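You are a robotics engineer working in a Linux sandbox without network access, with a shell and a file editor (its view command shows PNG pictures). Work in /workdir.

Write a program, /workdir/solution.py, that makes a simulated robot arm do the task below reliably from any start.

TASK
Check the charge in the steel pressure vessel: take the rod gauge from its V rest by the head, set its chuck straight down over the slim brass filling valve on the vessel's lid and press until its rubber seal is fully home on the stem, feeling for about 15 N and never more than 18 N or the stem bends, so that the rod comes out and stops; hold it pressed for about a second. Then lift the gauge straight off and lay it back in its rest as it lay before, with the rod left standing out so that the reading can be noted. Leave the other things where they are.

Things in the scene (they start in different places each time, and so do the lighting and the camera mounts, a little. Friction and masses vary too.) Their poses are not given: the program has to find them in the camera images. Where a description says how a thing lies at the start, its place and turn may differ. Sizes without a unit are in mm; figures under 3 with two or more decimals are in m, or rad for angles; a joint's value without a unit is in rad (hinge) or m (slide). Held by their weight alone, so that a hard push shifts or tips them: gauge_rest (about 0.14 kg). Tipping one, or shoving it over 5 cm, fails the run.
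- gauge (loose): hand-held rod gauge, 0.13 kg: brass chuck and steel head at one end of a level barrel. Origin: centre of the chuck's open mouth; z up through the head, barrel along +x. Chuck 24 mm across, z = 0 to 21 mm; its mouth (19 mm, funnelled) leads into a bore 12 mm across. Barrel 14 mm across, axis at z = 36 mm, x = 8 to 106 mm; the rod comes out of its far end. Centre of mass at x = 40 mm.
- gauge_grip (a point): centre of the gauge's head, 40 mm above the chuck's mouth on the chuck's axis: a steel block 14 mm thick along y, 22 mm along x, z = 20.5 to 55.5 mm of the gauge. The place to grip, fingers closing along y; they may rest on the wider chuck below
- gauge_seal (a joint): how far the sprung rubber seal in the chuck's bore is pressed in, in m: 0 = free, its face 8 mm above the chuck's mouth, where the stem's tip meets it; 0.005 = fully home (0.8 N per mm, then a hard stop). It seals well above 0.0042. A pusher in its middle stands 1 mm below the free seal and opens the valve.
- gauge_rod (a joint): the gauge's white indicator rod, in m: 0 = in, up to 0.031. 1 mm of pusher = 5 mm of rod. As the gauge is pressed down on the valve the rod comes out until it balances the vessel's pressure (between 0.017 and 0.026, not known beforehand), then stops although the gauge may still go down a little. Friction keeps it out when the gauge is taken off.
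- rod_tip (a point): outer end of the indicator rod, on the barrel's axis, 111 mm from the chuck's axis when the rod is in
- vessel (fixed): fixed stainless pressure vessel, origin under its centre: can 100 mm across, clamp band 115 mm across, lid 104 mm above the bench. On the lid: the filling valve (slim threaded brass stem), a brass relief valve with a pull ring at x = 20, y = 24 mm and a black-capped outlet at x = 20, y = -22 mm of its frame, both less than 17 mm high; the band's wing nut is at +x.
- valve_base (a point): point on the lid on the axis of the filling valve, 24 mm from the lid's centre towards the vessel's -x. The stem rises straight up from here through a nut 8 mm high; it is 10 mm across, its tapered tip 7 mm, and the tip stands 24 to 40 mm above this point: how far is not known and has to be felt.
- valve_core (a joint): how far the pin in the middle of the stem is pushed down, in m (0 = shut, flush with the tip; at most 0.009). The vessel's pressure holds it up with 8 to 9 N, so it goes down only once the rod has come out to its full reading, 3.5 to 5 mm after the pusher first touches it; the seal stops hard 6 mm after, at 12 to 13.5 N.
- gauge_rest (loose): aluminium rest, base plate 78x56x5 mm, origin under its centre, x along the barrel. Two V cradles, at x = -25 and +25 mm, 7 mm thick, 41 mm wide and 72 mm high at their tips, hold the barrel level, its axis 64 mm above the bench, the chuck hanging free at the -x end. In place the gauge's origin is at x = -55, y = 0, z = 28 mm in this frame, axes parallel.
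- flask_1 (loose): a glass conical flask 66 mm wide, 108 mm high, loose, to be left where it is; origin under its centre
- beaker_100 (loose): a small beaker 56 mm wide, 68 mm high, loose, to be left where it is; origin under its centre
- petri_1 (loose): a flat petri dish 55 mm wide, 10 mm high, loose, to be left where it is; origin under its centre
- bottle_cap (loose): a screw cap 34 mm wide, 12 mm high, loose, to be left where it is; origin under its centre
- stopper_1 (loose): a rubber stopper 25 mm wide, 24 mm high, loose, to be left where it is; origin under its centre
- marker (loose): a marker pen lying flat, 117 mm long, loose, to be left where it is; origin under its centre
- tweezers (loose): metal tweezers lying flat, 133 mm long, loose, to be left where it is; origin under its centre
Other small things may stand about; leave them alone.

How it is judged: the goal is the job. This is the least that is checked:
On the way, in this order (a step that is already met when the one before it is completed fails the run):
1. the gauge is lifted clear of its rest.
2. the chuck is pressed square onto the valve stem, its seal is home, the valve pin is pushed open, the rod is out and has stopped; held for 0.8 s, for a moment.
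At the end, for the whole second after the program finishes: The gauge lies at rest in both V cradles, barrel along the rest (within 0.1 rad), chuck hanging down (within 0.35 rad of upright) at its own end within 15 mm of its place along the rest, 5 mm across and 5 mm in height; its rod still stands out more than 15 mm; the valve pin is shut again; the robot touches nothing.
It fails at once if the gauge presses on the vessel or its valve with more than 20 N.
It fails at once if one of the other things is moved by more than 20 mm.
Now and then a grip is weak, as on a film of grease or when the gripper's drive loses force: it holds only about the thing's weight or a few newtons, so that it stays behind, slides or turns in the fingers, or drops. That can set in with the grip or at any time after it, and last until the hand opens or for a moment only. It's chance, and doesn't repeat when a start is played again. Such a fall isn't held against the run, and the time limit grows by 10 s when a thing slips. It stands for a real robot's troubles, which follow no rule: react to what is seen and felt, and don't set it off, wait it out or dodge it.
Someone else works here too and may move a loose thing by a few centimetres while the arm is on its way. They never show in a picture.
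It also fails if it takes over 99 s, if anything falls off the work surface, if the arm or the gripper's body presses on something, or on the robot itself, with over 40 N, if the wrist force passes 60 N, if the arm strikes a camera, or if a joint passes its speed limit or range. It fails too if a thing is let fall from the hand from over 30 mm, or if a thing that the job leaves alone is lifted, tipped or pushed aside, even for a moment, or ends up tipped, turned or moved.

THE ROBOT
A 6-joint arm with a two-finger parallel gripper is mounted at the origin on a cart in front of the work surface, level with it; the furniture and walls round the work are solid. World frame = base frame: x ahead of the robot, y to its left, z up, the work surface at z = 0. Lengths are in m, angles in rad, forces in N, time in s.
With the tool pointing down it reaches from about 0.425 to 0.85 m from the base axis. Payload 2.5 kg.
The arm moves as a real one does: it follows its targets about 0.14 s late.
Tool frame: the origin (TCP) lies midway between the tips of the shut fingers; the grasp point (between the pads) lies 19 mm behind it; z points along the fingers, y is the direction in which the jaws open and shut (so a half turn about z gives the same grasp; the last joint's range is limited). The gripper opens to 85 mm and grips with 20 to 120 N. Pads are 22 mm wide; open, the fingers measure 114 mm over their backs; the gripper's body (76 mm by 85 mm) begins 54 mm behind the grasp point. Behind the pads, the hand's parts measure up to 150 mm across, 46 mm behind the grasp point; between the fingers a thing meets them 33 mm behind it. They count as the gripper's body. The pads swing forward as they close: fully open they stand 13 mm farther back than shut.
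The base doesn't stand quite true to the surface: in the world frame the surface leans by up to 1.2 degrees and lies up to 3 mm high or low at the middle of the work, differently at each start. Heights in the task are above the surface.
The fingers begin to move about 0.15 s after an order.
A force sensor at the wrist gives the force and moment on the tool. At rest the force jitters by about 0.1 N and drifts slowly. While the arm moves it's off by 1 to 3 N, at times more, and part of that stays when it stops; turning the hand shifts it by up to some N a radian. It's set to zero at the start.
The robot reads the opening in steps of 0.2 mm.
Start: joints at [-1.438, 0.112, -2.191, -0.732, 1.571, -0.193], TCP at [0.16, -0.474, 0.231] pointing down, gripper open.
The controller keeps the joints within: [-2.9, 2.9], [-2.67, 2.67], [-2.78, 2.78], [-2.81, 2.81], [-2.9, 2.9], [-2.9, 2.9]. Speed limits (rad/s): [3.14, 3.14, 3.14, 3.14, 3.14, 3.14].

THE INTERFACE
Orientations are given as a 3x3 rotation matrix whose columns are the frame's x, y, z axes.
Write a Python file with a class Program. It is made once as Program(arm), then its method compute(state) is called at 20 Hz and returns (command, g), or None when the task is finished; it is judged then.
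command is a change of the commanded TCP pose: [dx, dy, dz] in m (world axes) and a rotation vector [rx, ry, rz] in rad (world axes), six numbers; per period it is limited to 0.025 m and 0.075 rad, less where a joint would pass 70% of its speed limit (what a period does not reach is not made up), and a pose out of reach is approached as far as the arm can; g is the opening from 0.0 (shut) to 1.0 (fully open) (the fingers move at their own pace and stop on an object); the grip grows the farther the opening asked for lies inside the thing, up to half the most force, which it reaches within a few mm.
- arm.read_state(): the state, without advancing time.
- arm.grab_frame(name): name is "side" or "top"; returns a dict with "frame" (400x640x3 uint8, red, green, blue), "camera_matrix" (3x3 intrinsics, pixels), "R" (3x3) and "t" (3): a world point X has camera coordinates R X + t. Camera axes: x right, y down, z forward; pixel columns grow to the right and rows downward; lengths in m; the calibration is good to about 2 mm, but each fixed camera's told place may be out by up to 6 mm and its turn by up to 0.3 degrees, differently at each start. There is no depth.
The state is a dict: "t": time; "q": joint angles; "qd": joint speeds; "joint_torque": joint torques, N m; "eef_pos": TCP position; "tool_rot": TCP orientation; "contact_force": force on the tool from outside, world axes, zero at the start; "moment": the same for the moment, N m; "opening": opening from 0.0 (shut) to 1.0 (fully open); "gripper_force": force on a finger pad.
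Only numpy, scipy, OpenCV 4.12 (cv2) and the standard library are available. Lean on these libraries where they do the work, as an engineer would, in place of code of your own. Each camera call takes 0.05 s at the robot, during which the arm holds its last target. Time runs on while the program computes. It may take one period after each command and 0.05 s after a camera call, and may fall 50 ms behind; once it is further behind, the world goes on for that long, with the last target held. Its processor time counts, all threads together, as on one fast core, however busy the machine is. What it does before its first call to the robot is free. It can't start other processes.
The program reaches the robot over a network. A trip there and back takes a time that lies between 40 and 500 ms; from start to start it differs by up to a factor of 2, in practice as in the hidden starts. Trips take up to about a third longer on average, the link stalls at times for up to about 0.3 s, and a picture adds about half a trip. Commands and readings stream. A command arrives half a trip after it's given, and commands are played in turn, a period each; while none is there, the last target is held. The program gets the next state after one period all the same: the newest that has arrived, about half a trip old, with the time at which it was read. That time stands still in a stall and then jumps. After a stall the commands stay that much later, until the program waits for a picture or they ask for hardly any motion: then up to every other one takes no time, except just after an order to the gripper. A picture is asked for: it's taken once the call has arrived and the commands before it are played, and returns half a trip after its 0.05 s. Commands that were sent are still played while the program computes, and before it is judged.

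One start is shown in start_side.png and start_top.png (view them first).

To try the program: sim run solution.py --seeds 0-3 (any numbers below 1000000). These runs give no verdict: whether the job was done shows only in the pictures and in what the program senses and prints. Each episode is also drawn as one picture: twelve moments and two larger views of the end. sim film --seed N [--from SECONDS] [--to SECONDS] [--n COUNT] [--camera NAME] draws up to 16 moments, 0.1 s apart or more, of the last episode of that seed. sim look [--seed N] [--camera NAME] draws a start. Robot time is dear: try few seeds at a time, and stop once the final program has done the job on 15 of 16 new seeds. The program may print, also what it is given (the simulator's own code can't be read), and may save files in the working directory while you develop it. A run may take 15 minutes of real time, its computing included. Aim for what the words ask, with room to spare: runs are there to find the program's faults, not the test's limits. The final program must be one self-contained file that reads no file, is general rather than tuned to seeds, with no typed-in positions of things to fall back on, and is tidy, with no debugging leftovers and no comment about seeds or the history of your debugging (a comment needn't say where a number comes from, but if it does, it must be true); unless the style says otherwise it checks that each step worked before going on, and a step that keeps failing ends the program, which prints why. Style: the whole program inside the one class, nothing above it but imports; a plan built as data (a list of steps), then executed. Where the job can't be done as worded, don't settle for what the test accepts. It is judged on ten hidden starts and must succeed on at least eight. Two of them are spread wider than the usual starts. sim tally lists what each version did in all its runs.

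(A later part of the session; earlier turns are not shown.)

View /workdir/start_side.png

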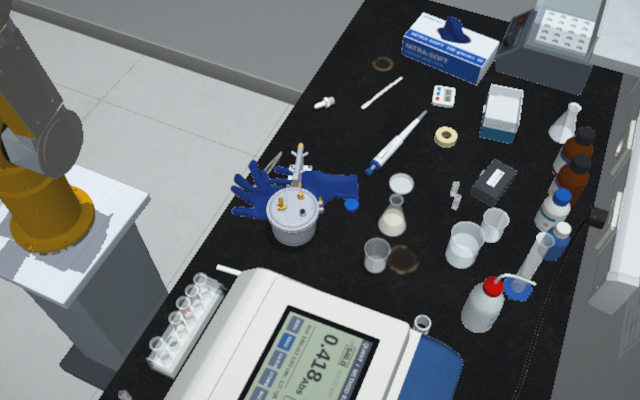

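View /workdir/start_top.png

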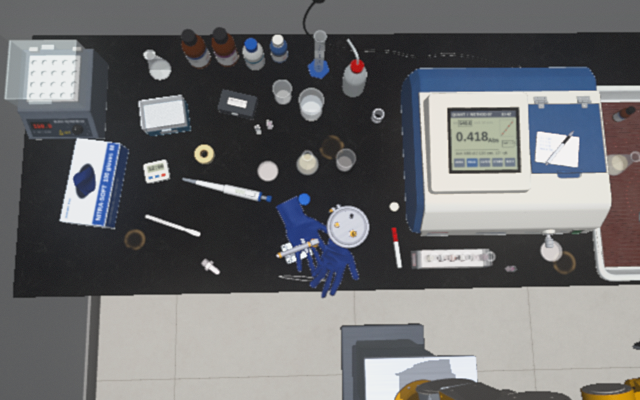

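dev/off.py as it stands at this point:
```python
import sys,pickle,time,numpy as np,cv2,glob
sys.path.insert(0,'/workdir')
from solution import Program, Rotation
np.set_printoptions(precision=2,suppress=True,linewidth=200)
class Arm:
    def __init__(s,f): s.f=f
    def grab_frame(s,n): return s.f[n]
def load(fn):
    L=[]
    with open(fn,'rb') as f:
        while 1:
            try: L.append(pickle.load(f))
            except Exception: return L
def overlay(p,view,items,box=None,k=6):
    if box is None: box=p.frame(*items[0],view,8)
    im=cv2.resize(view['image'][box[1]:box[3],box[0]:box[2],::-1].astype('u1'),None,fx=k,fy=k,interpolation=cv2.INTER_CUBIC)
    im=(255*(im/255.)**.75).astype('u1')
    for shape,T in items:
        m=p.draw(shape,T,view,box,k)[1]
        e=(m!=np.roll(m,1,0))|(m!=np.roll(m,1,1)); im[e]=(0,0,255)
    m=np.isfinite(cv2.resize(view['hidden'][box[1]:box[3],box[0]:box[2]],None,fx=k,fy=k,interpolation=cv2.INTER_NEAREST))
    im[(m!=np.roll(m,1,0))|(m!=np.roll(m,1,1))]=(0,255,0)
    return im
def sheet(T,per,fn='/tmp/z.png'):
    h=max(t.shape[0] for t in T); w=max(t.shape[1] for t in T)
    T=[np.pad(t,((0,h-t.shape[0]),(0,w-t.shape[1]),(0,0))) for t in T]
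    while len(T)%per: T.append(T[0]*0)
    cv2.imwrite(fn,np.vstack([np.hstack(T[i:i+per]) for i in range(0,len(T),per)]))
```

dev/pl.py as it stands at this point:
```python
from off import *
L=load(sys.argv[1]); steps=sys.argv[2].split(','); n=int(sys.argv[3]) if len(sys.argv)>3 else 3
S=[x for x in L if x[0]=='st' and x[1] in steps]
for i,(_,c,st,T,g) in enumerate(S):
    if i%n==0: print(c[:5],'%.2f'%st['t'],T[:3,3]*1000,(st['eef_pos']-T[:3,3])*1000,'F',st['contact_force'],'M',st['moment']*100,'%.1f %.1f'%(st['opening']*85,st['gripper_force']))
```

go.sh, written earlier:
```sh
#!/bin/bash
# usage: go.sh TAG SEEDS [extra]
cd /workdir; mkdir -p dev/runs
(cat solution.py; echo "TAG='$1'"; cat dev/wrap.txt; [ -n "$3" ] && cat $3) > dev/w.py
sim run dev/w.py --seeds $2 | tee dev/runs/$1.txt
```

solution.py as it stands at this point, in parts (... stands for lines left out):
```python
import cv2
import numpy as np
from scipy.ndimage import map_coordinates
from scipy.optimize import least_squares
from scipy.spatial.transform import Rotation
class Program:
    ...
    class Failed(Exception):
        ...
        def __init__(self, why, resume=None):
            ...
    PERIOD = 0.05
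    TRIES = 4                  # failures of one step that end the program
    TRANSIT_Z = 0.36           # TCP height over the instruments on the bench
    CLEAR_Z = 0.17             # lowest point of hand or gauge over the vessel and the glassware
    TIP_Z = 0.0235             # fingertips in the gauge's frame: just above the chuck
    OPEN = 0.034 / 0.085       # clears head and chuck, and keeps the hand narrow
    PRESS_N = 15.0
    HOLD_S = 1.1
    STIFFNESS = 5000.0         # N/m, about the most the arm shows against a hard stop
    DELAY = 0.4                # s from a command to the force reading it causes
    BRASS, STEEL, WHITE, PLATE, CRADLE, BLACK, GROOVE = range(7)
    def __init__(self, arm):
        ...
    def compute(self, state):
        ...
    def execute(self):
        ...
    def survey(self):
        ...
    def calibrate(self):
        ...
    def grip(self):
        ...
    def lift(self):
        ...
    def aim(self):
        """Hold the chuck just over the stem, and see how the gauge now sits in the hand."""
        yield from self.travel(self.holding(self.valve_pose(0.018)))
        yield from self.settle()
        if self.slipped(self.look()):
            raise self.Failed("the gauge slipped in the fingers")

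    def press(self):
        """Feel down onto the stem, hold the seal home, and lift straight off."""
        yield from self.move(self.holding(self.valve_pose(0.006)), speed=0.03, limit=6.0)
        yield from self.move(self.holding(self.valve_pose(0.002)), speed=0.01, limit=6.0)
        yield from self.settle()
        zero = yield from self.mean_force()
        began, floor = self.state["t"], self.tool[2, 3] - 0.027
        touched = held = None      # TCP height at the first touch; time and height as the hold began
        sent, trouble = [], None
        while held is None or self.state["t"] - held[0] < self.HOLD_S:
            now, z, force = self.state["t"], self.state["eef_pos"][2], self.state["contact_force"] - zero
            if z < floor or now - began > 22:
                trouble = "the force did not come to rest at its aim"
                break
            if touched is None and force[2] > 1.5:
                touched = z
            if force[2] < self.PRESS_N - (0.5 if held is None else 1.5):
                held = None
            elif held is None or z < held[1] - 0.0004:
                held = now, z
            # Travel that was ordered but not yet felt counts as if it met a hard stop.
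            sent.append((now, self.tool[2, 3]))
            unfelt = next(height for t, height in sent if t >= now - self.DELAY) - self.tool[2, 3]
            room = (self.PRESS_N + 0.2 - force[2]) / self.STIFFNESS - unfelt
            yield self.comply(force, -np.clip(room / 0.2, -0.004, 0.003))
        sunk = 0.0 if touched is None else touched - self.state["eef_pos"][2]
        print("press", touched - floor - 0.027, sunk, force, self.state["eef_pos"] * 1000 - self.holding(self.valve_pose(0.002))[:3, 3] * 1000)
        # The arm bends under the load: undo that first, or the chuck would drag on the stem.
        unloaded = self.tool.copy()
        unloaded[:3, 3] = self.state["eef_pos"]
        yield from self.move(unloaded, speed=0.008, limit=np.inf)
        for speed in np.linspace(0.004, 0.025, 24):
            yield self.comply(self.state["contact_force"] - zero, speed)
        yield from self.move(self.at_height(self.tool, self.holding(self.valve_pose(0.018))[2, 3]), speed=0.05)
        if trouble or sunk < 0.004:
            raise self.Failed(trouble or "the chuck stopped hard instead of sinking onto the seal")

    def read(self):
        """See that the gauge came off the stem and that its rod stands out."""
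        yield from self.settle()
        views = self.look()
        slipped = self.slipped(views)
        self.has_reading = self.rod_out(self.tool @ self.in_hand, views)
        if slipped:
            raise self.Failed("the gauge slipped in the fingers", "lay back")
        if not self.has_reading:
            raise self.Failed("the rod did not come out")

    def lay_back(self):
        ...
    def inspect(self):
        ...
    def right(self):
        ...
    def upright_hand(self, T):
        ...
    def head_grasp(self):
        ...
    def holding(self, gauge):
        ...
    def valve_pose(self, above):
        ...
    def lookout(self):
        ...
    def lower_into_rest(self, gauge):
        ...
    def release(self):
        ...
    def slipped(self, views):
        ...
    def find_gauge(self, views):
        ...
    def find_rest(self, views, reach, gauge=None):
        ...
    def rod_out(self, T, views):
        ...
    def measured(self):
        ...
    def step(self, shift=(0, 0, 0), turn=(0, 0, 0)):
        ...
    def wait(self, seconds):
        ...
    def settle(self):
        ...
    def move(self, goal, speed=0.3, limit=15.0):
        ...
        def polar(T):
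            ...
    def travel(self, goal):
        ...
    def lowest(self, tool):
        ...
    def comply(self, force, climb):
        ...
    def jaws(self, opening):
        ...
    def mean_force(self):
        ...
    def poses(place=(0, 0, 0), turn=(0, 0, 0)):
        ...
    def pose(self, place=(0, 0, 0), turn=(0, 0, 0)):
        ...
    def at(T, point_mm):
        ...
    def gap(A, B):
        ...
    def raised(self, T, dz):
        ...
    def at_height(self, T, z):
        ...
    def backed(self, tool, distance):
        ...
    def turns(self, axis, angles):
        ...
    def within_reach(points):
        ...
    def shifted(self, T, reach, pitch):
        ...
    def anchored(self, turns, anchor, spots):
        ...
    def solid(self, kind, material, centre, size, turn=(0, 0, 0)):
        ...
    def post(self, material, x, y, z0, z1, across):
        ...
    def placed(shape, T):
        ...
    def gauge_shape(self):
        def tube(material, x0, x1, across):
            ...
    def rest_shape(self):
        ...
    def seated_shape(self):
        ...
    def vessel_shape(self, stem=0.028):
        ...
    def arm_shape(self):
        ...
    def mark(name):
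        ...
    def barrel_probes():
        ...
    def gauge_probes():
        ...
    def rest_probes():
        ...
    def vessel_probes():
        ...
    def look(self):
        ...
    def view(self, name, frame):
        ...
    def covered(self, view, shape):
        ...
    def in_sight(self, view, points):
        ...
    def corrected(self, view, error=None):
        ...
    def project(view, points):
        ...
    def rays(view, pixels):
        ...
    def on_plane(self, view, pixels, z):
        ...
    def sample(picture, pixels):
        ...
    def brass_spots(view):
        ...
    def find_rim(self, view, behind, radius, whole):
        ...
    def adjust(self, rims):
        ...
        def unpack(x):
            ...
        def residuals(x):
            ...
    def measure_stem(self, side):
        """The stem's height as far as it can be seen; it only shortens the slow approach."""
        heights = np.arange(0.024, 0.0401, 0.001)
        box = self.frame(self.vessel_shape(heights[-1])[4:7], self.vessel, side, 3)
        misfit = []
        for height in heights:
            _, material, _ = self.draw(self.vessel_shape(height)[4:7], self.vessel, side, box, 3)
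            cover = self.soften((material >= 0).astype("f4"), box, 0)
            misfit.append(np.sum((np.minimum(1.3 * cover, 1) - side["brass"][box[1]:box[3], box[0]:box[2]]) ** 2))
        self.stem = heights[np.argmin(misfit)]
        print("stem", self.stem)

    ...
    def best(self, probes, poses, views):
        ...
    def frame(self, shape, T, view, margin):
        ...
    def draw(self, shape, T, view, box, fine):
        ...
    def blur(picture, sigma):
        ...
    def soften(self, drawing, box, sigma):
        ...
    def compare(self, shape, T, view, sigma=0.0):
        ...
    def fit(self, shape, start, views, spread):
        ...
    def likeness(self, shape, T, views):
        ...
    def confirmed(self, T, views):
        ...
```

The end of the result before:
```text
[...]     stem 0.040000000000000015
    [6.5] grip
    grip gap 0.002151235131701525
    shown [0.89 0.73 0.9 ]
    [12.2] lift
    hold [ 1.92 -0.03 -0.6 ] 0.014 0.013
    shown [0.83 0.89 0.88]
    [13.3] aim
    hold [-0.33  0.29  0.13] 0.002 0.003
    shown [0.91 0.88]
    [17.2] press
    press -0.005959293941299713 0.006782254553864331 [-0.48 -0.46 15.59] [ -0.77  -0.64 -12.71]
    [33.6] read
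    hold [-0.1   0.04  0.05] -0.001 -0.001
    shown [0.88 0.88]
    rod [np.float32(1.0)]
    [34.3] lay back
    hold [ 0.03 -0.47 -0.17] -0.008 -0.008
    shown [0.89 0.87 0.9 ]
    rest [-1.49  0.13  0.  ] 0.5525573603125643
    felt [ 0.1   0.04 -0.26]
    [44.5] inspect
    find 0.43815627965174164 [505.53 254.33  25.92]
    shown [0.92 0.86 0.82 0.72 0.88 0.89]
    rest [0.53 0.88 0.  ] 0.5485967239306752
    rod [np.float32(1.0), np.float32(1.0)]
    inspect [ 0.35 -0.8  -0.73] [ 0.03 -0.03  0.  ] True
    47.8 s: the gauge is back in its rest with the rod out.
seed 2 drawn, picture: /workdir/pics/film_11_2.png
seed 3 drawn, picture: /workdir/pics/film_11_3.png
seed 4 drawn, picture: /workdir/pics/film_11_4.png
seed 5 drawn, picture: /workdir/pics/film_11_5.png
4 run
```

```bash
cd /workdir/dev; cat > pp.py <<'E'
from off import *
# plots of the press: force z, lateral, heights
ims=[]
for fn in sys.argv[1:]:
    S=[x for x in load(fn) if x[0]=='st' and x[1]=='press']
    if not S: continue
    t=np.array([x[2]['t'] for x in S]); t-=t[1]; F=np.array([x[2]['contact_force'] for x in S]); F=F-np.median(F[40:55],0)
    P=np.array([x[2]['eef_pos'] for x in S]); C=np.array([x[3][:3,3] for x in S]); z0=P[:,2].min()
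    im=np.full((400,900,3),255,'u1')
    def pl(y,c): cv2.polylines(im,[np.c_[t*40,320-y*16].astype('i4')],False,c,1)
    for y in (0,5,10,15,18): cv2.line(im,(0,320-y*16),(900,320-y*16),(200,200,200))
    for x in range(0,900,40): cv2.line(im,(x,0),(x,400),(235,235,235))
    pl(F[:,2],(0,0,255)); pl(F[:,0],(0,160,0)); pl(F[:,1],(200,160,0)); pl((P[:,2]-z0)*1000,(0,0,0)); pl((C[:,2]-z0)*1000,(150,150,150))
    cv2.putText(im,fn[-14:]+' r=%.2f'%np.hypot(*P[50,:2]),(500,20),0,.6,(0,0,0)); ims.append(im)
sheet(ims,2)
E
python3 pp.py runs/b_*.pkl
```

View /tmp/z.png

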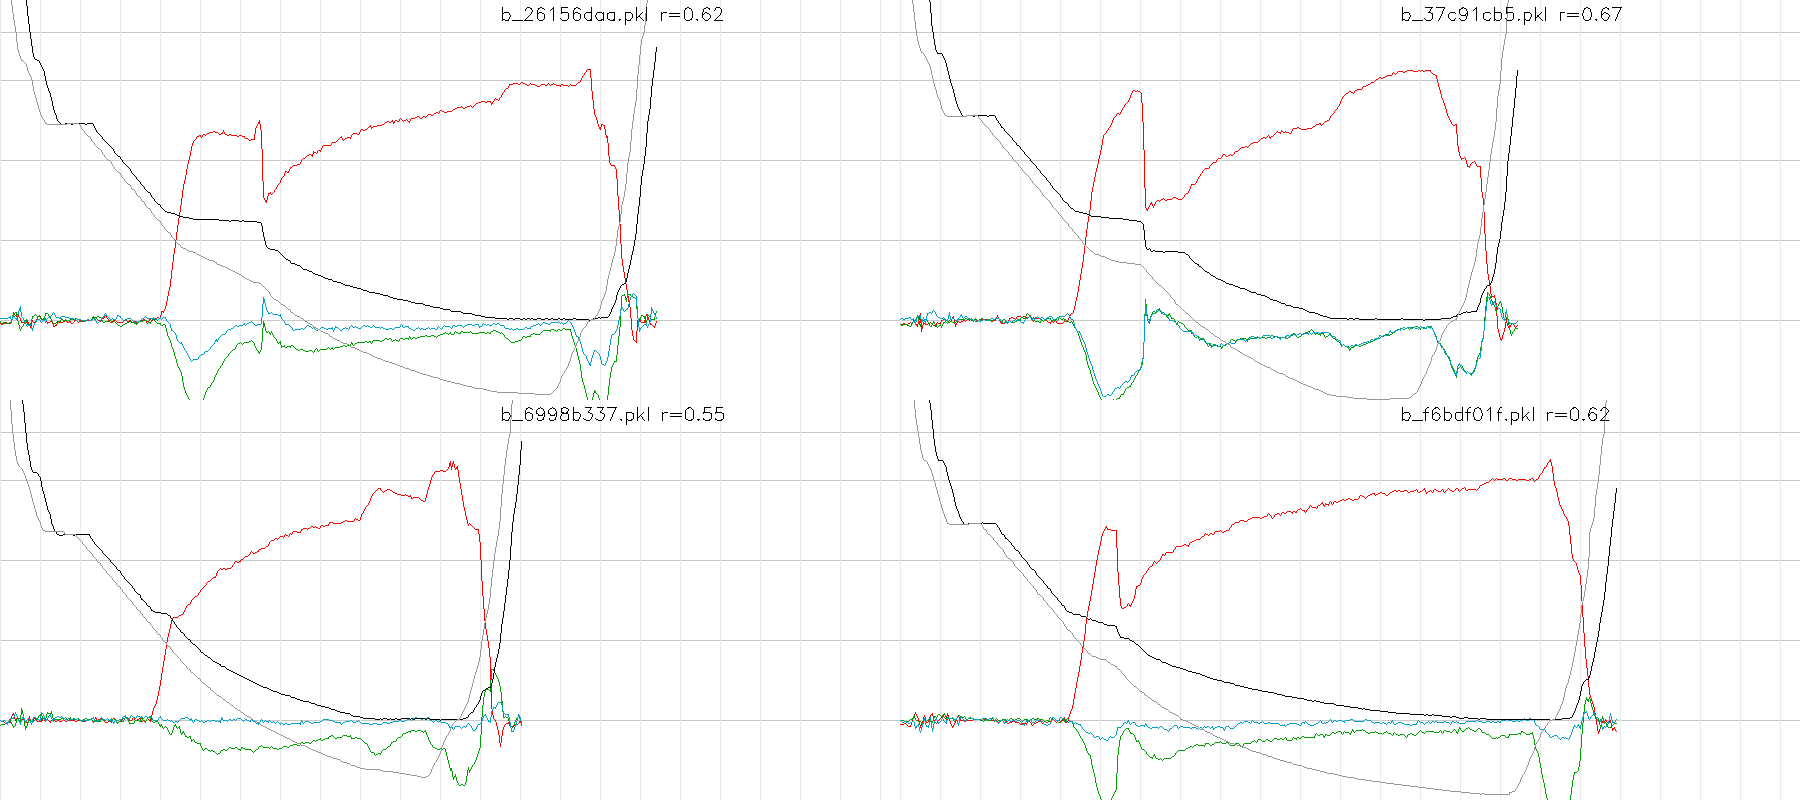

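```bash
cd /workdir/dev; cat > pq.py <<'E'
from off import *
ims=[]
for fn in sys.argv[1:]:
    S=[x for x in load(fn) if x[0]=='st' and x[1]=='press']
    if not S: continue
    t=np.array([x[2]['t'] for x in S]); t-=t[1]; F=np.array([x[2]['contact_force'] for x in S]); F=F-np.median(F[40:55],0)
    P=np.array([x[2]['eef_pos'] for x in S]); C=np.array([x[3][:3,3] for x in S]); z0=P[:,2].min()
    e=np.r_[P[45,:2]/np.hypot(*P[45,:2]),0]; n=np.array([-e[1],e[0],0])
    tilt=np.array([x[2]['tool_rot'][:,2]@e for x in S])
    im=np.full((500,900,3),255,'u1')
    def pl(y,c): cv2.polylines(im,[np.c_[t*45,320-y*16].astype('i4')],False,c,1)
    for y in (-10,-5,0,5,10,15,18): cv2.line(im,(0,320-y*16),(900,320-y*16),(200,200,200))
    for x in range(0,900,45): cv2.line(im,(x,0),(x,500),(235,235,235))
    pl(F[:,2],(0,0,255)); pl(F@e,(0,160,0)); pl(F@n,(200,160,0)); pl((P[:,2]-z0)*1000,(0,0,0)); pl((C[:,2]-z0)*1000,(150,150,150))
    pl((P-P[45])@e*2000,(255,0,255)); pl((C-P[45])@e*2000,(255,170,255)); pl((tilt-tilt[45])*500,(0,140,255))
    cv2.putText(im,fn[-14:]+' r=%.2f'%np.hypot(*P[50,:2]),(500,20),0,.6,(0,0,0)); ims.append(im)
sheet(ims,2)
E
python3 pq.py runs/b_*.pkl; python3 pl.py runs/b_37c*.pkl press 2 | sed -n 40,75p
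```

View /tmp/z.png

```text
press 21.97 [435.93 506.11 165.55] [-0.01 -0.02  1.17] F [ 0.26 -1.05 -1.2 ] M [-8.91  1.09  4.53] 13.0 61.7
press 22.07 [435.93 506.11 165.25] [-0.03  0.01  1.22] F [ 0.28 -0.95 -1.28] M [-7.79 -0.18  4.25] 13.0 61.7
press 22.17 [435.93 506.11 164.95] [-0.   -0.01  1.21] F [ 0.35 -0.87 -1.27] M [-6.91  1.2   3.21] 13.0 61.7
press 22.27 [435.93 506.11 164.65] [ 0.   -0.01  1.21] F [ 0.22 -0.78 -0.98] M [-8.77  0.6   4.59] 13.0 61.7
press 22.36 [435.93 506.11 164.35] [0.01 0.   1.26] F [ 0.14 -0.81 -0.86] M [-11.8    1.87   3.44] 13.0 61.7
press 22.47 [435.93 506.11 164.05] [0.06 0.01 1.33] F [ 0.06 -1.13 -0.57] M [-15.21   4.77   3.94] 13.0 61.7
press 22.56 [435.92 506.11 163.75] [0.15 0.08 1.54] F [-0.38 -1.78  0.49] M [-25.09  14.35   3.1 ] 13.0 61.9
press 22.66 [435.89 506.09 163.45] [0.25 0.2  1.77] F [-1.12 -2.1   1.98] M [-37.58  30.2    3.96] 13.0 62.1
press 22.77 [435.83 506.04 163.15] [0.4  0.33 1.98] F [-1.69 -2.7   3.88] M [-54.32  46.34   2.93] 13.0 62.4
press 22.87 [435.73 505.96 162.85] [0.57 0.47 2.2 ] F [-2.88 -3.73  6.01] M [-76.55  68.81   2.04] 13.0 62.7
press 22.97 [435.61 505.86 162.69] [0.77 0.65 2.3 ] F [-3.57 -4.29  7.41] M [-90.35  85.61   2.19] 13.0 63.0
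press 23.06 [435.46 505.73 162.57] [0.97 0.84 2.4 ] F [-4.09 -5.01  8.55] M [-108.09  100.84    2.06] 13.0 63.1
press 23.15 [435.31 505.6  162.49] [1.14 1.   2.42] F [-4.88 -5.6   9.69] M [-120.1   114.7     2.79] 13.0 63.3
press 23.27 [435.16 505.47 162.42] [1.32 1.16 2.45] F [-5.18 -5.87 10.64] M [-126.74  121.9     2.2 ] 13.0 63.4
press 23.37 [435.   505.34 162.28] [1.46 1.27 2.59] F [-5.05 -5.81 11.07] M [-123.69  119.18    1.72] 13.0 63.5
press 23.47 [434.85 505.2  162.19] [1.59 1.4  2.67] F [-4.64 -5.52 11.53] M [-120.22  114.71    2.14] 13.0 63.5
press 23.57 [434.7  505.07 162.13] [1.76 1.48 2.73] F [-4.59 -5.32 11.87] M [-114.1   108.27    3.03] 13.0 63.6
press 23.67 [434.55 504.94 162.08] [1.86 1.59 2.73] F [-4.36 -5.16 11.98] M [-108.73  101.51    2.3 ] 13.0 63.6
press 23.77 [434.4  504.81 162.06] [2.   1.69 2.74] F [-4.   -4.93 12.42] M [-106.49   95.56    2.43] 13.0 63.7
press 23.87 [434.25 504.68 162.  ] [2.08 1.81 2.73] F [-3.83 -4.79 12.88] M [-100.74   90.07    2.95] 13.0 63.7
press 23.96 [434.12 504.56 161.99] [2.24 1.89 2.74] F [-3.55 -4.52 13.29] M [-93.36  83.65   3.82] 13.0 63.8
press 24.05 [433.99 504.45 161.96] [2.33 1.95 2.72] F [-3.07 -4.21 13.29] M [-87.36  74.14   3.85] 13.0 63.8
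press 24.16 [433.89 504.35 161.93] [2.39 1.99 2.68] F [-2.62 -3.89 13.15] M [-76.    63.99   4.78] 13.0 63.8
press 24.27 [433.87 504.32 161.63] [1.84 1.38 1.51] F [ 1.57 -0.02  6.07] M [ 12.09 -32.06   4.78] 13.0 62.8
press 24.36 [433.87 504.32 161.33] [1.43 1.15 1.61] F [ 0.27 -1.29  6.13] M [-19.55  -8.52   3.2 ] 13.0 62.7
press 24.47 [433.87 504.32 161.03] [1.41 1.08 1.8 ] F [ 0.83 -0.68  6.01] M [ -7.69 -15.02   2.88] 13.0 62.7
press 24.56 [433.88 504.33 160.76] [1.39 1.06 2.  ] F [ 0.85 -0.45  6.42] M [  1.4  -15.66   3.84] 13.0 62.8
press 24.66 [433.88 504.34 160.56] [1.37 1.04 2.19] F [ 0.75 -0.52  6.5 ] M [ -1.36 -15.36   3.75] 13.0 62.8
press 24.76 [433.88 504.34 160.32] [1.37 1.06 2.44] F [ 0.64 -0.77  6.46] M [ -7.99 -13.15   3.69] 13.0 62.8
press 24.85 [433.88 504.34 160.06] [1.38 1.07 2.69] F [ 0.72 -1.11  6.49] M [-11.18 -10.33   4.93] 13.0 62.8
press 24.97 [433.88 504.34 159.76] [1.4  1.08 3.01] F [ 0.39 -1.15  6.6 ] M [-15.97  -4.46   3.03] 13.0 62.8
press 25.04 [433.88 504.34 159.49] [1.4  1.09 3.26] F [ 0.06 -1.32  6.57] M [-17.92  -0.48   3.4 ] 13.0 62.8
press 25.16 [433.88 504.34 159.23] [1.4  1.07 3.49] F [ 0.11 -1.66  6.51] M [-22.65   2.41   4.03] 13.0 62.9
press 25.26 [433.88 504.33 158.97] [1.45 1.11 3.71] F [-0.17 -1.79  6.81] M [-28.92  10.06   2.19] 13.0 62.9
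press 25.37 [433.87 504.32 158.72] [1.45 1.12 3.62] F [-0.35 -1.83  7.22] M [-31.09  11.66   3.24] 13.0 62.9
press 25.47 [433.85 504.3  158.52] [1.48 1.16 3.61] F [-0.5  -2.02  7.41] M [-35.13  15.54   3.33] 13.0 63.0
```

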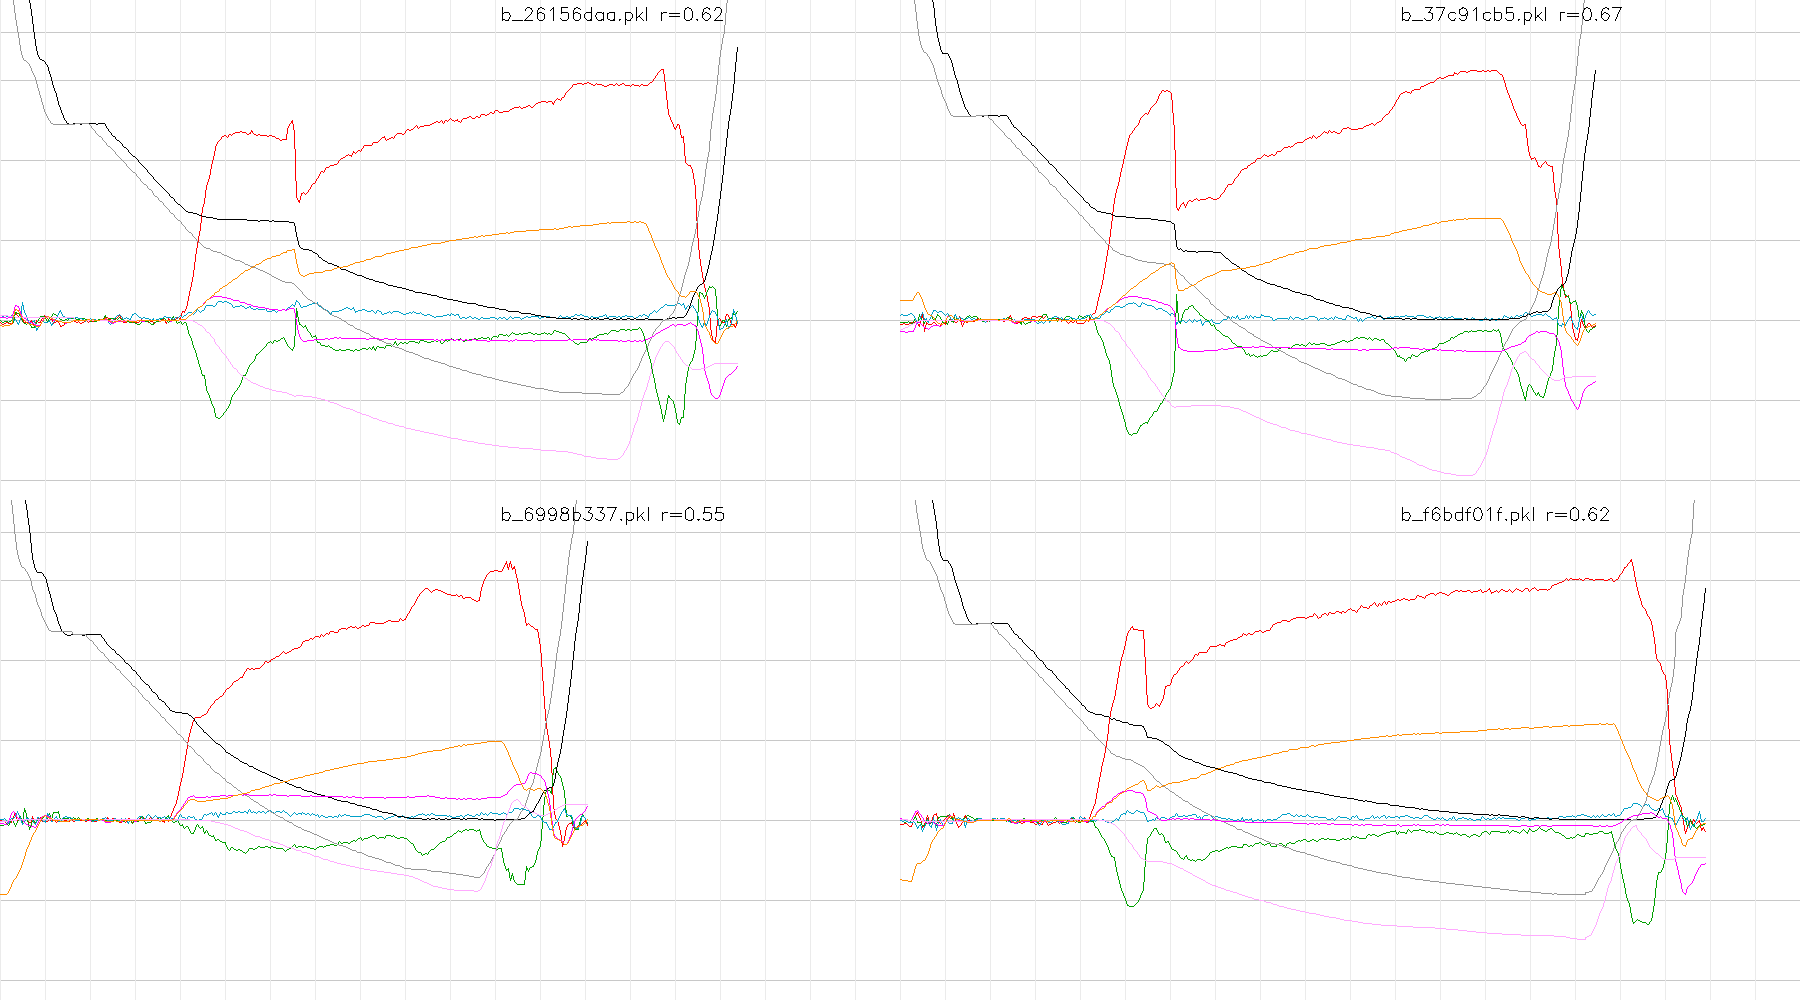

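```bash
cd /workdir; cat > dev/ed.py <<'E'
s=open('/workdir/solution.py').read()
def between(a,b,new):
    global s
    i=s.index(a); j=s.index(b,i); s=s[:i]+new+s[j:]
def rep(a,b):
    global s
    assert s.count(a)==1,(a,s.count(a)); s=s.replace(a,b)
def save(): open('/workdir/solution.py','w').write(s)
E
cd dev; python3 - <<'E'
from ed import *
between('    def press(self)','    def read(self)','''    def press(self):
        """Feel down onto the stem, hold the seal home, and lift straight off."""
        start = self.holding(self.valve_pose(0.006))
        start[:2, 3] *= 1 - 0.0006 / np.hypot(*start[:2, 3])     # the first touch bends the arm outwards
        yield from self.move(start, speed=0.025, limit=6.0)
        yield from self.settle()
        zero = yield from self.mean_force()
        began, top = self.state["t"], self.tool[2, 3]
        touched = held = None      # TCP height at the first touch; time and height as the hold began
        sent, trouble = [], None
        while held is None or self.state["t"] - held[0] < self.HOLD_S:
            now, z, force = self.state["t"], self.state["eef_pos"][2], self.state["contact_force"] - zero
            if z < top - 0.028 or now - began > 24:
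                trouble = "the force did not come to rest at its aim"
                break
            if touched is None and force[2] > 1.5:
                touched = z
            if force[2] < self.PRESS_N - (0.6 if held is None else 1.5):
                held = None
            elif held is None or z < held[1] - 0.0004:
                held = now, z
            # Travel ordered but not yet felt counts as if it met a hard stop, and a sideways
            # force holds the descent back until the chuck has given way to it.
            sent.append((now, self.tool[2, 3]))
            unfelt = next(height for t, height in sent if t >= now - self.DELAY) - self.tool[2, 3]
            aim = self.PRESS_N + (0.1 if held else 1.0) - 2.5 * max(0, np.linalg.norm(force[:2]) - 2)
            room = (aim - force[2]) / self.STIFFNESS - unfelt
            fastest = 0.004 if self.tool[2, 3] > top - 0.007 else 0.0018
            yield self.comply(force, -np.clip(room / 0.15, -0.004 if force[2] > self.PRESS_N else -0.001, fastest))
        sunk = 0.0 if touched is None else touched - self.state["eef_pos"][2]
        print("press", touched - top, sunk, force, self.state["eef_pos"] * 1000 - self.holding(self.valve_pose(0.002))[:3, 3] * 1000)
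        # The load has bent the arm: undo that while rising, or the chuck would drag on the stem.
        unloaded = self.tool.copy()
        unloaded[:3, 3] = self.state["eef_pos"] + (0, 0, 0.0025)
        yield from self.move(unloaded, speed=0.011, limit=np.inf)
        for speed in np.linspace(0.004, 0.025, 20):
            yield self.comply(self.state["contact_force"] - zero, speed)
        yield from self.move(self.at_height(self.tool, top + 0.014), speed=0.05)
        if trouble or sunk < 0.004:
            raise self.Failed(trouble or "the chuck stopped hard instead of sinking onto the seal")

''')
rep("self.valve_pose(0.018)))\n        yield from self.settle()","self.valve_pose(0.02)))\n        yield from self.settle()")
rep("np.arange(0.024, 0.0401, 0.001)","np.arange(0.02, 0.044, 0.001)")
save()
E
cd ..; dev/go.sh c 6-11 | grep -v 'shown\|rod \[' ; cd dev; python3 pq.py runs/c_*.pkl
```

View /tmp/z.png

```text
seed 6: ran (47.78 s, 1.63 s of it while the program computed)
  peaks (forces smoothed over 0.04 s; joint_speed as a share of its limit): {'wrist_N': 13.86, 'joint_speed': 0.32}
  printed:
    [0.0] survey
    /workdir/dev/runs/c_fe84ecf6.pkl
    score vessel 0.6831993331885887
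    score gauge 0.37076032639023543
    [0.0] calibrate
    adjust [ 0.17  0.66  0.2  -0.08  1.47 -1.09  2.16  0.02  0.74  1.37  3.14  1.1   0.77  2.91  3.97 -0.    1.89  1.71] 4.154839777765973
    stem 0.03700000000000002
    [6.8] grip
    grip gap 0.0005059698221697912
    [12.0] lift
    hold [-0.25 -0.04 -0.58] 0.002 0.002
    [13.1] aim
    hold [ 0.31 -0.66  0.47] 0.019 0.019
    [16.3] press
    press -0.009849432721682289 0.006239980573595705 [-0.66  0.03 14.33] [  0.48  -0.14 -12.09]
    [32.8] read
    hold [0.22 0.01 0.13] 0.003 0.003
    [33.4] lay back
    hold [-0.36  0.66 -0.59] -0.016 -0.015
    rest [ 1.37  0.1  -0.  ] 0.6909129492014743
    felt [-0.14  0.07 -0.02]
    [42.3] inspect
    find 0.47565380284254155 [452.23 301.82  32.71]
    rest [-0.13 -0.02  0.  ] 0.6769805008685221
    inspect [-0.13 -0.69  1.08] [ 0.02 -0.01  0.01] True
    44.9 s: the gauge is back in its rest with the rod out.
seed 7: stopped at 99.01 s: out of time (99.01 s, 2.2 s of it while the program computed)
  peaks (forces smoothed over 0.04 s; joint_speed as a share of its limit): {'wrist_N': 15.19, 'joint_speed': 0.67}
  printed:
    [0.0] survey
    /workdir/dev/runs/c_1b5d1fe0.pkl
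    score vessel 0.6996222093656527
    score gauge 0.4507758753644558
    [0.0] calibrate
    adjust [-0.28 -0.17 -0.17  0.55 -0.06  0.25 -1.03 -0.9   0.33  0.98 -1.25 -0.44 -1.36  0.04  0.66 -0.68 -0.67 -0.14] 1.1546787552485955
    stem 0.032000000000000015
    [7.3] grip
    grip gap 9.436918182291292e-05
    [13.7] lift
    hold [ 0.49 -0.08 -0.41] 0.011 0.011
    [14.9] aim
    hold [0.04 0.7  0.15] 0.009 0.01
    [18.7] press
    press -0.012413206287467782 0.006634619238432754 [ 0.62  0.51 14.31] [ -0.2   -0.08 -15.06]
    [35.6] read
    hold [-0.6   0.16  0.14] -0.0 -0.001
    [36.2] lay back
    hold [ 0.19 -0.78  0.75] -0.004 -0.004
    rest [ 1.66 -1.18  0.  ] 0.6311539029782739
    felt [-0.13  0.02  2.35]
    [46.0] inspect
    find 0.3605850482596671 [638.46 239.77  47.56]
    rest [-1.3 -1.4  0. ] 0.7285079105747198
    inspect [ 0.32  4.11 11.  ] [ 0.21  0.12 -0.08] True
    [49.4] grip
    grip gap 0.0028361267605751484
    [58.0] lift
    hold [ 1.77 -0.95 -1.09] 0.032 -0.095
    [59.1] lay back
    hold [-0.54 -2.26 -5.07] -0.014 -0.014
    slip [  5.49  -2.21 -14.6 ] 0.10263923623603784 True
    rest [2.27 3.65 0.  ] 0.6152388218965068
    rest [0.82 3.91 0.  ] 0.7868783309814221
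    hold [0.59 0.58 1.39] 0.001 0.001
    rest [ 1.15 -0.21 -0.  ] 0.6811117728868514
    felt [0.06 0.04 3.51]
    [75.6] inspect
    find 0.4521534079412009 [661.77 251.83  33.21]
    rest [-1.01 -1.93  0.  ] 0.7246899656343336
    inspect [ 1.06 -0.66  2.52] [-0.41 -0.02  0.02] True
    [78.9] grip
    grip gap 0.000950789332529873
    [87.1] lift
    hold [-1.96  2.41 -2.09] -0.042 -0.023
    [88.3] lay back
    hold [ 1.28 -2.1   1.55] 0.002 0.002
    rest [ 1.36 -1.73  0.  ] 0.5976417591640955
    felt [ 0.16 -0.03  0.22]
    [97.4] inspect
seed 8: ran (48.39 s, 1.72 s of it while the program computed)
  peaks (forces smoothed over 0.04 s; joint_speed as a share of its limit): {'wrist_N': 13.19, 'joint_speed': 0.29}
  printed:
    [0.0] survey
    /workdir/dev/runs/c_a2355392.pkl
    score vessel 0.7018383338174705
    score gauge 0.3453151084470478
    [0.0] calibrate
    adjust [ 0.8   1.08  0.14 -0.5   0.25  0.05 -0.79  2.12  0.07 -2.41 -1.36  0.06  1.54  1.14 -0.1   1.99  0.84 -0.57] 1.4555797290436594
    stem 0.026000000000000006
    [7.6] grip
    grip gap 0.0005701900381020396
    [13.1] lift
    hold [ 0.49 -0.28  0.72] 0.006 0.005
    [14.2] aim
    hold [-0.81  0.04  0.32] -0.01 -0.009
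    [17.8] press
    press -0.01030653337206655 0.00538021677408651 [-0.71  0.22 14.35] [  0.     0.17 -11.58]
    [33.8] read
    hold [0.05 0.02 0.52] -0.004 -0.004
    [34.4] lay back
    hold [ 0.22  0.03 -0.6 ] 0.005 0.005
    rest [ 0.34  0.15 -0.  ] 0.6154537787815096
    felt [-0.3   0.12  0.95]
    [43.1] inspect
    find 0.33376399312193594 [517.33 292.44  29.32]
    rest [-0.19  0.11  0.  ] 0.6212507941693893
    inspect [ 0.11 -0.87  2.22] [ 0.01 -0.01 -0.01] True
    45.7 s: the gauge is back in its rest with the rod out.
seed 9: ran (49.75 s, 1.43 s of it while the program computed)
  peaks (forces smoothed over 0.04 s; joint_speed as a share of its limit): {'wrist_N': 15.61, 'joint_speed': 0.36}
  printed:
    [0.0] survey
    /workdir/dev/runs/c_3ef88303.pkl
    score vessel 0.6110845246510722
    score gauge 0.21034112460242757
    [0.0] calibrate
    adjust [-1.74 -3.59  0.07  3.12 -0.74 -0.65 -1.32 -0.53  0.24  1.01 -1.   -0.55 -8.02 -2.16  1.74 -7.68 -2.85  0.57] 3.2102645128011282
    stem 0.03600000000000002
    [7.5] grip
    grip gap 0.0011578207260098657
    [12.6] lift
    hold [0.5  0.54 0.61] 0.009 0.009
    [13.7] aim
    hold [-1.05 -0.57 -1.4 ] -0.008 -0.008
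    [17.5] press
    press -0.008818283439983782 0.006722443149338453 [-0.16  0.42 14.41] [  0.26   0.13 -11.69]
    [33.8] read
    hold [ 0.1  -0.36 -0.25] 0.001 0.001
    [34.4] lay back
    hold [ 1.32 -0.52 -0.16] 0.016 0.016
    rest [ 0.26  1.32 -0.  ] 0.7110808677598207
    felt [-0.03 -0.06  0.22]
    [43.6] inspect
    find 0.3256502378185775 [593.56 149.67  30.04]
    rest [-0.29  1.41  0.  ] 0.70667637877972
    inspect [-0.43 -0.78  0.12] [ 0.  0. -0.] True
    47.4 s: the gauge is back in its rest with the rod out.
seed 10: ran (51.59 s, 1.32 s of it while the program computed)
  peaks (forces smoothed over 0.04 s; joint_speed as a share of its limit): {'wrist_N': 16.16, 'joint_speed': 0.28}
  printed:
    [0.0] survey
    /workdir/dev/runs/c_9f41b320.pkl
    score vessel 0.7240695261343936
    score gauge 0.33993372856236437
    [0.0] calibrate
    adjust [-0.62  0.1   0.86 -0.03 -0.51  0.29  0.46 -2.41 -0.85  3.67  0.32 -0.15 -0.5  -0.63  1.3   0.76 -2.2  -1.06] 4.463053910710416
    stem 0.034000000000000016
    [7.7] grip
    grip gap 0.0004265446941786025
    [13.5] lift
    hold [-0.48 -0.37  0.02] -0.003 -0.003
    [14.7] aim
    hold [-0.52  0.81  0.96] 0.005 0.006
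    [18.1] press
    press -0.007754961215682699 0.0067948761220437415 [-2.03 -0.47 17.03] [ -0.06  -0.31 -10.59]
    [36.7] read
    hold [-0.01  0.15  0.56] -0.001 -0.002
    [37.3] lay back
    hold [-0.26 -0.83  0.14] -0.013 -0.013
    rest [0.3  1.59 0.  ] 0.593076727906153
    felt [-0.07  0.12  1.5 ]
    [46.2] inspect
    find 0.31146762392953037 [555.56 242.04  31.41]
    rest [-2.84  0.09 -0.  ] 0.634365935883592
    inspect [ 3.57 -0.59  1.74] [-0.    0.01 -0.  ] True
    48.9 s: the gauge is back in its rest with the rod out.
seed 11: ran (49.85 s, 0.99 s of it while the program computed)
  peaks (forces smoothed over 0.04 s; joint_speed as a share of its limit): {'wrist_N': 14.06, 'joint_speed': 0.29}
  printed:
    [0.0] survey
    /workdir/dev/runs/c_2a509151.pkl
    score vessel 0.678638599346492
    score gauge 0.40539372950152885
    [0.0] calibrate
    adjust [ 0.75  3.33  0.24 -4.11 -0.22  1.    0.38 -0.39 -1.   -0.17 -0.1  -0.78  8.73  0.32 -2.46 10.27  0.2  -2.49] 3.6560377774897366
    stem 0.027000000000000007
    [7.0] grip
    grip gap 0.0012757030341365905
    [12.8] lift
    hold [-0.96 -0.83 -1.31] -0.049 -0.049
    [14.0] aim
    hold [ 0.72 -0.1   0.1 ] -0.006 -0.005
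    [18.2] press
    press -0.008500357826679295 0.006687550404013254 [-0.88 -0.04 15.54] [ -0.24  -0.26 -10.98]
    [33.8] read
    hold [-0.13  0.03  0.08] -0.002 -0.003
    [34.5] lay back
    hold [-1.26  0.16 -0.42] 0.003 0.004
    rest [-0.32 -1.49 -0.  ] 0.6963595485346807
    felt [-0.25  0.06 -0.14]
    [44.5] inspect
    find 0.37974886951871634 [497.45 337.26  25.59]
    rest [ 0.17 -1.34  0.  ] 0.6751174155711274
    inspect [1.16 0.86 0.2 ] [ 0.02 -0.    0.01] True
    47.1 s: the gauge is back in its rest with the rod out.
seed 6 drawn, picture: /workdir/pics/film_17_6.png
seed 7 drawn, picture: /workdir/pics/film_17_7.png
seed 8 drawn, picture: /workdir/pics/film_17_8.png
seed 9 drawn, picture: /workdir/pics/film_17_9.png
seed 10 drawn, picture: /workdir/pics/film_17_10.png
seed 11 drawn, picture: /workdir/pics/film_17_11.png
6 run
```

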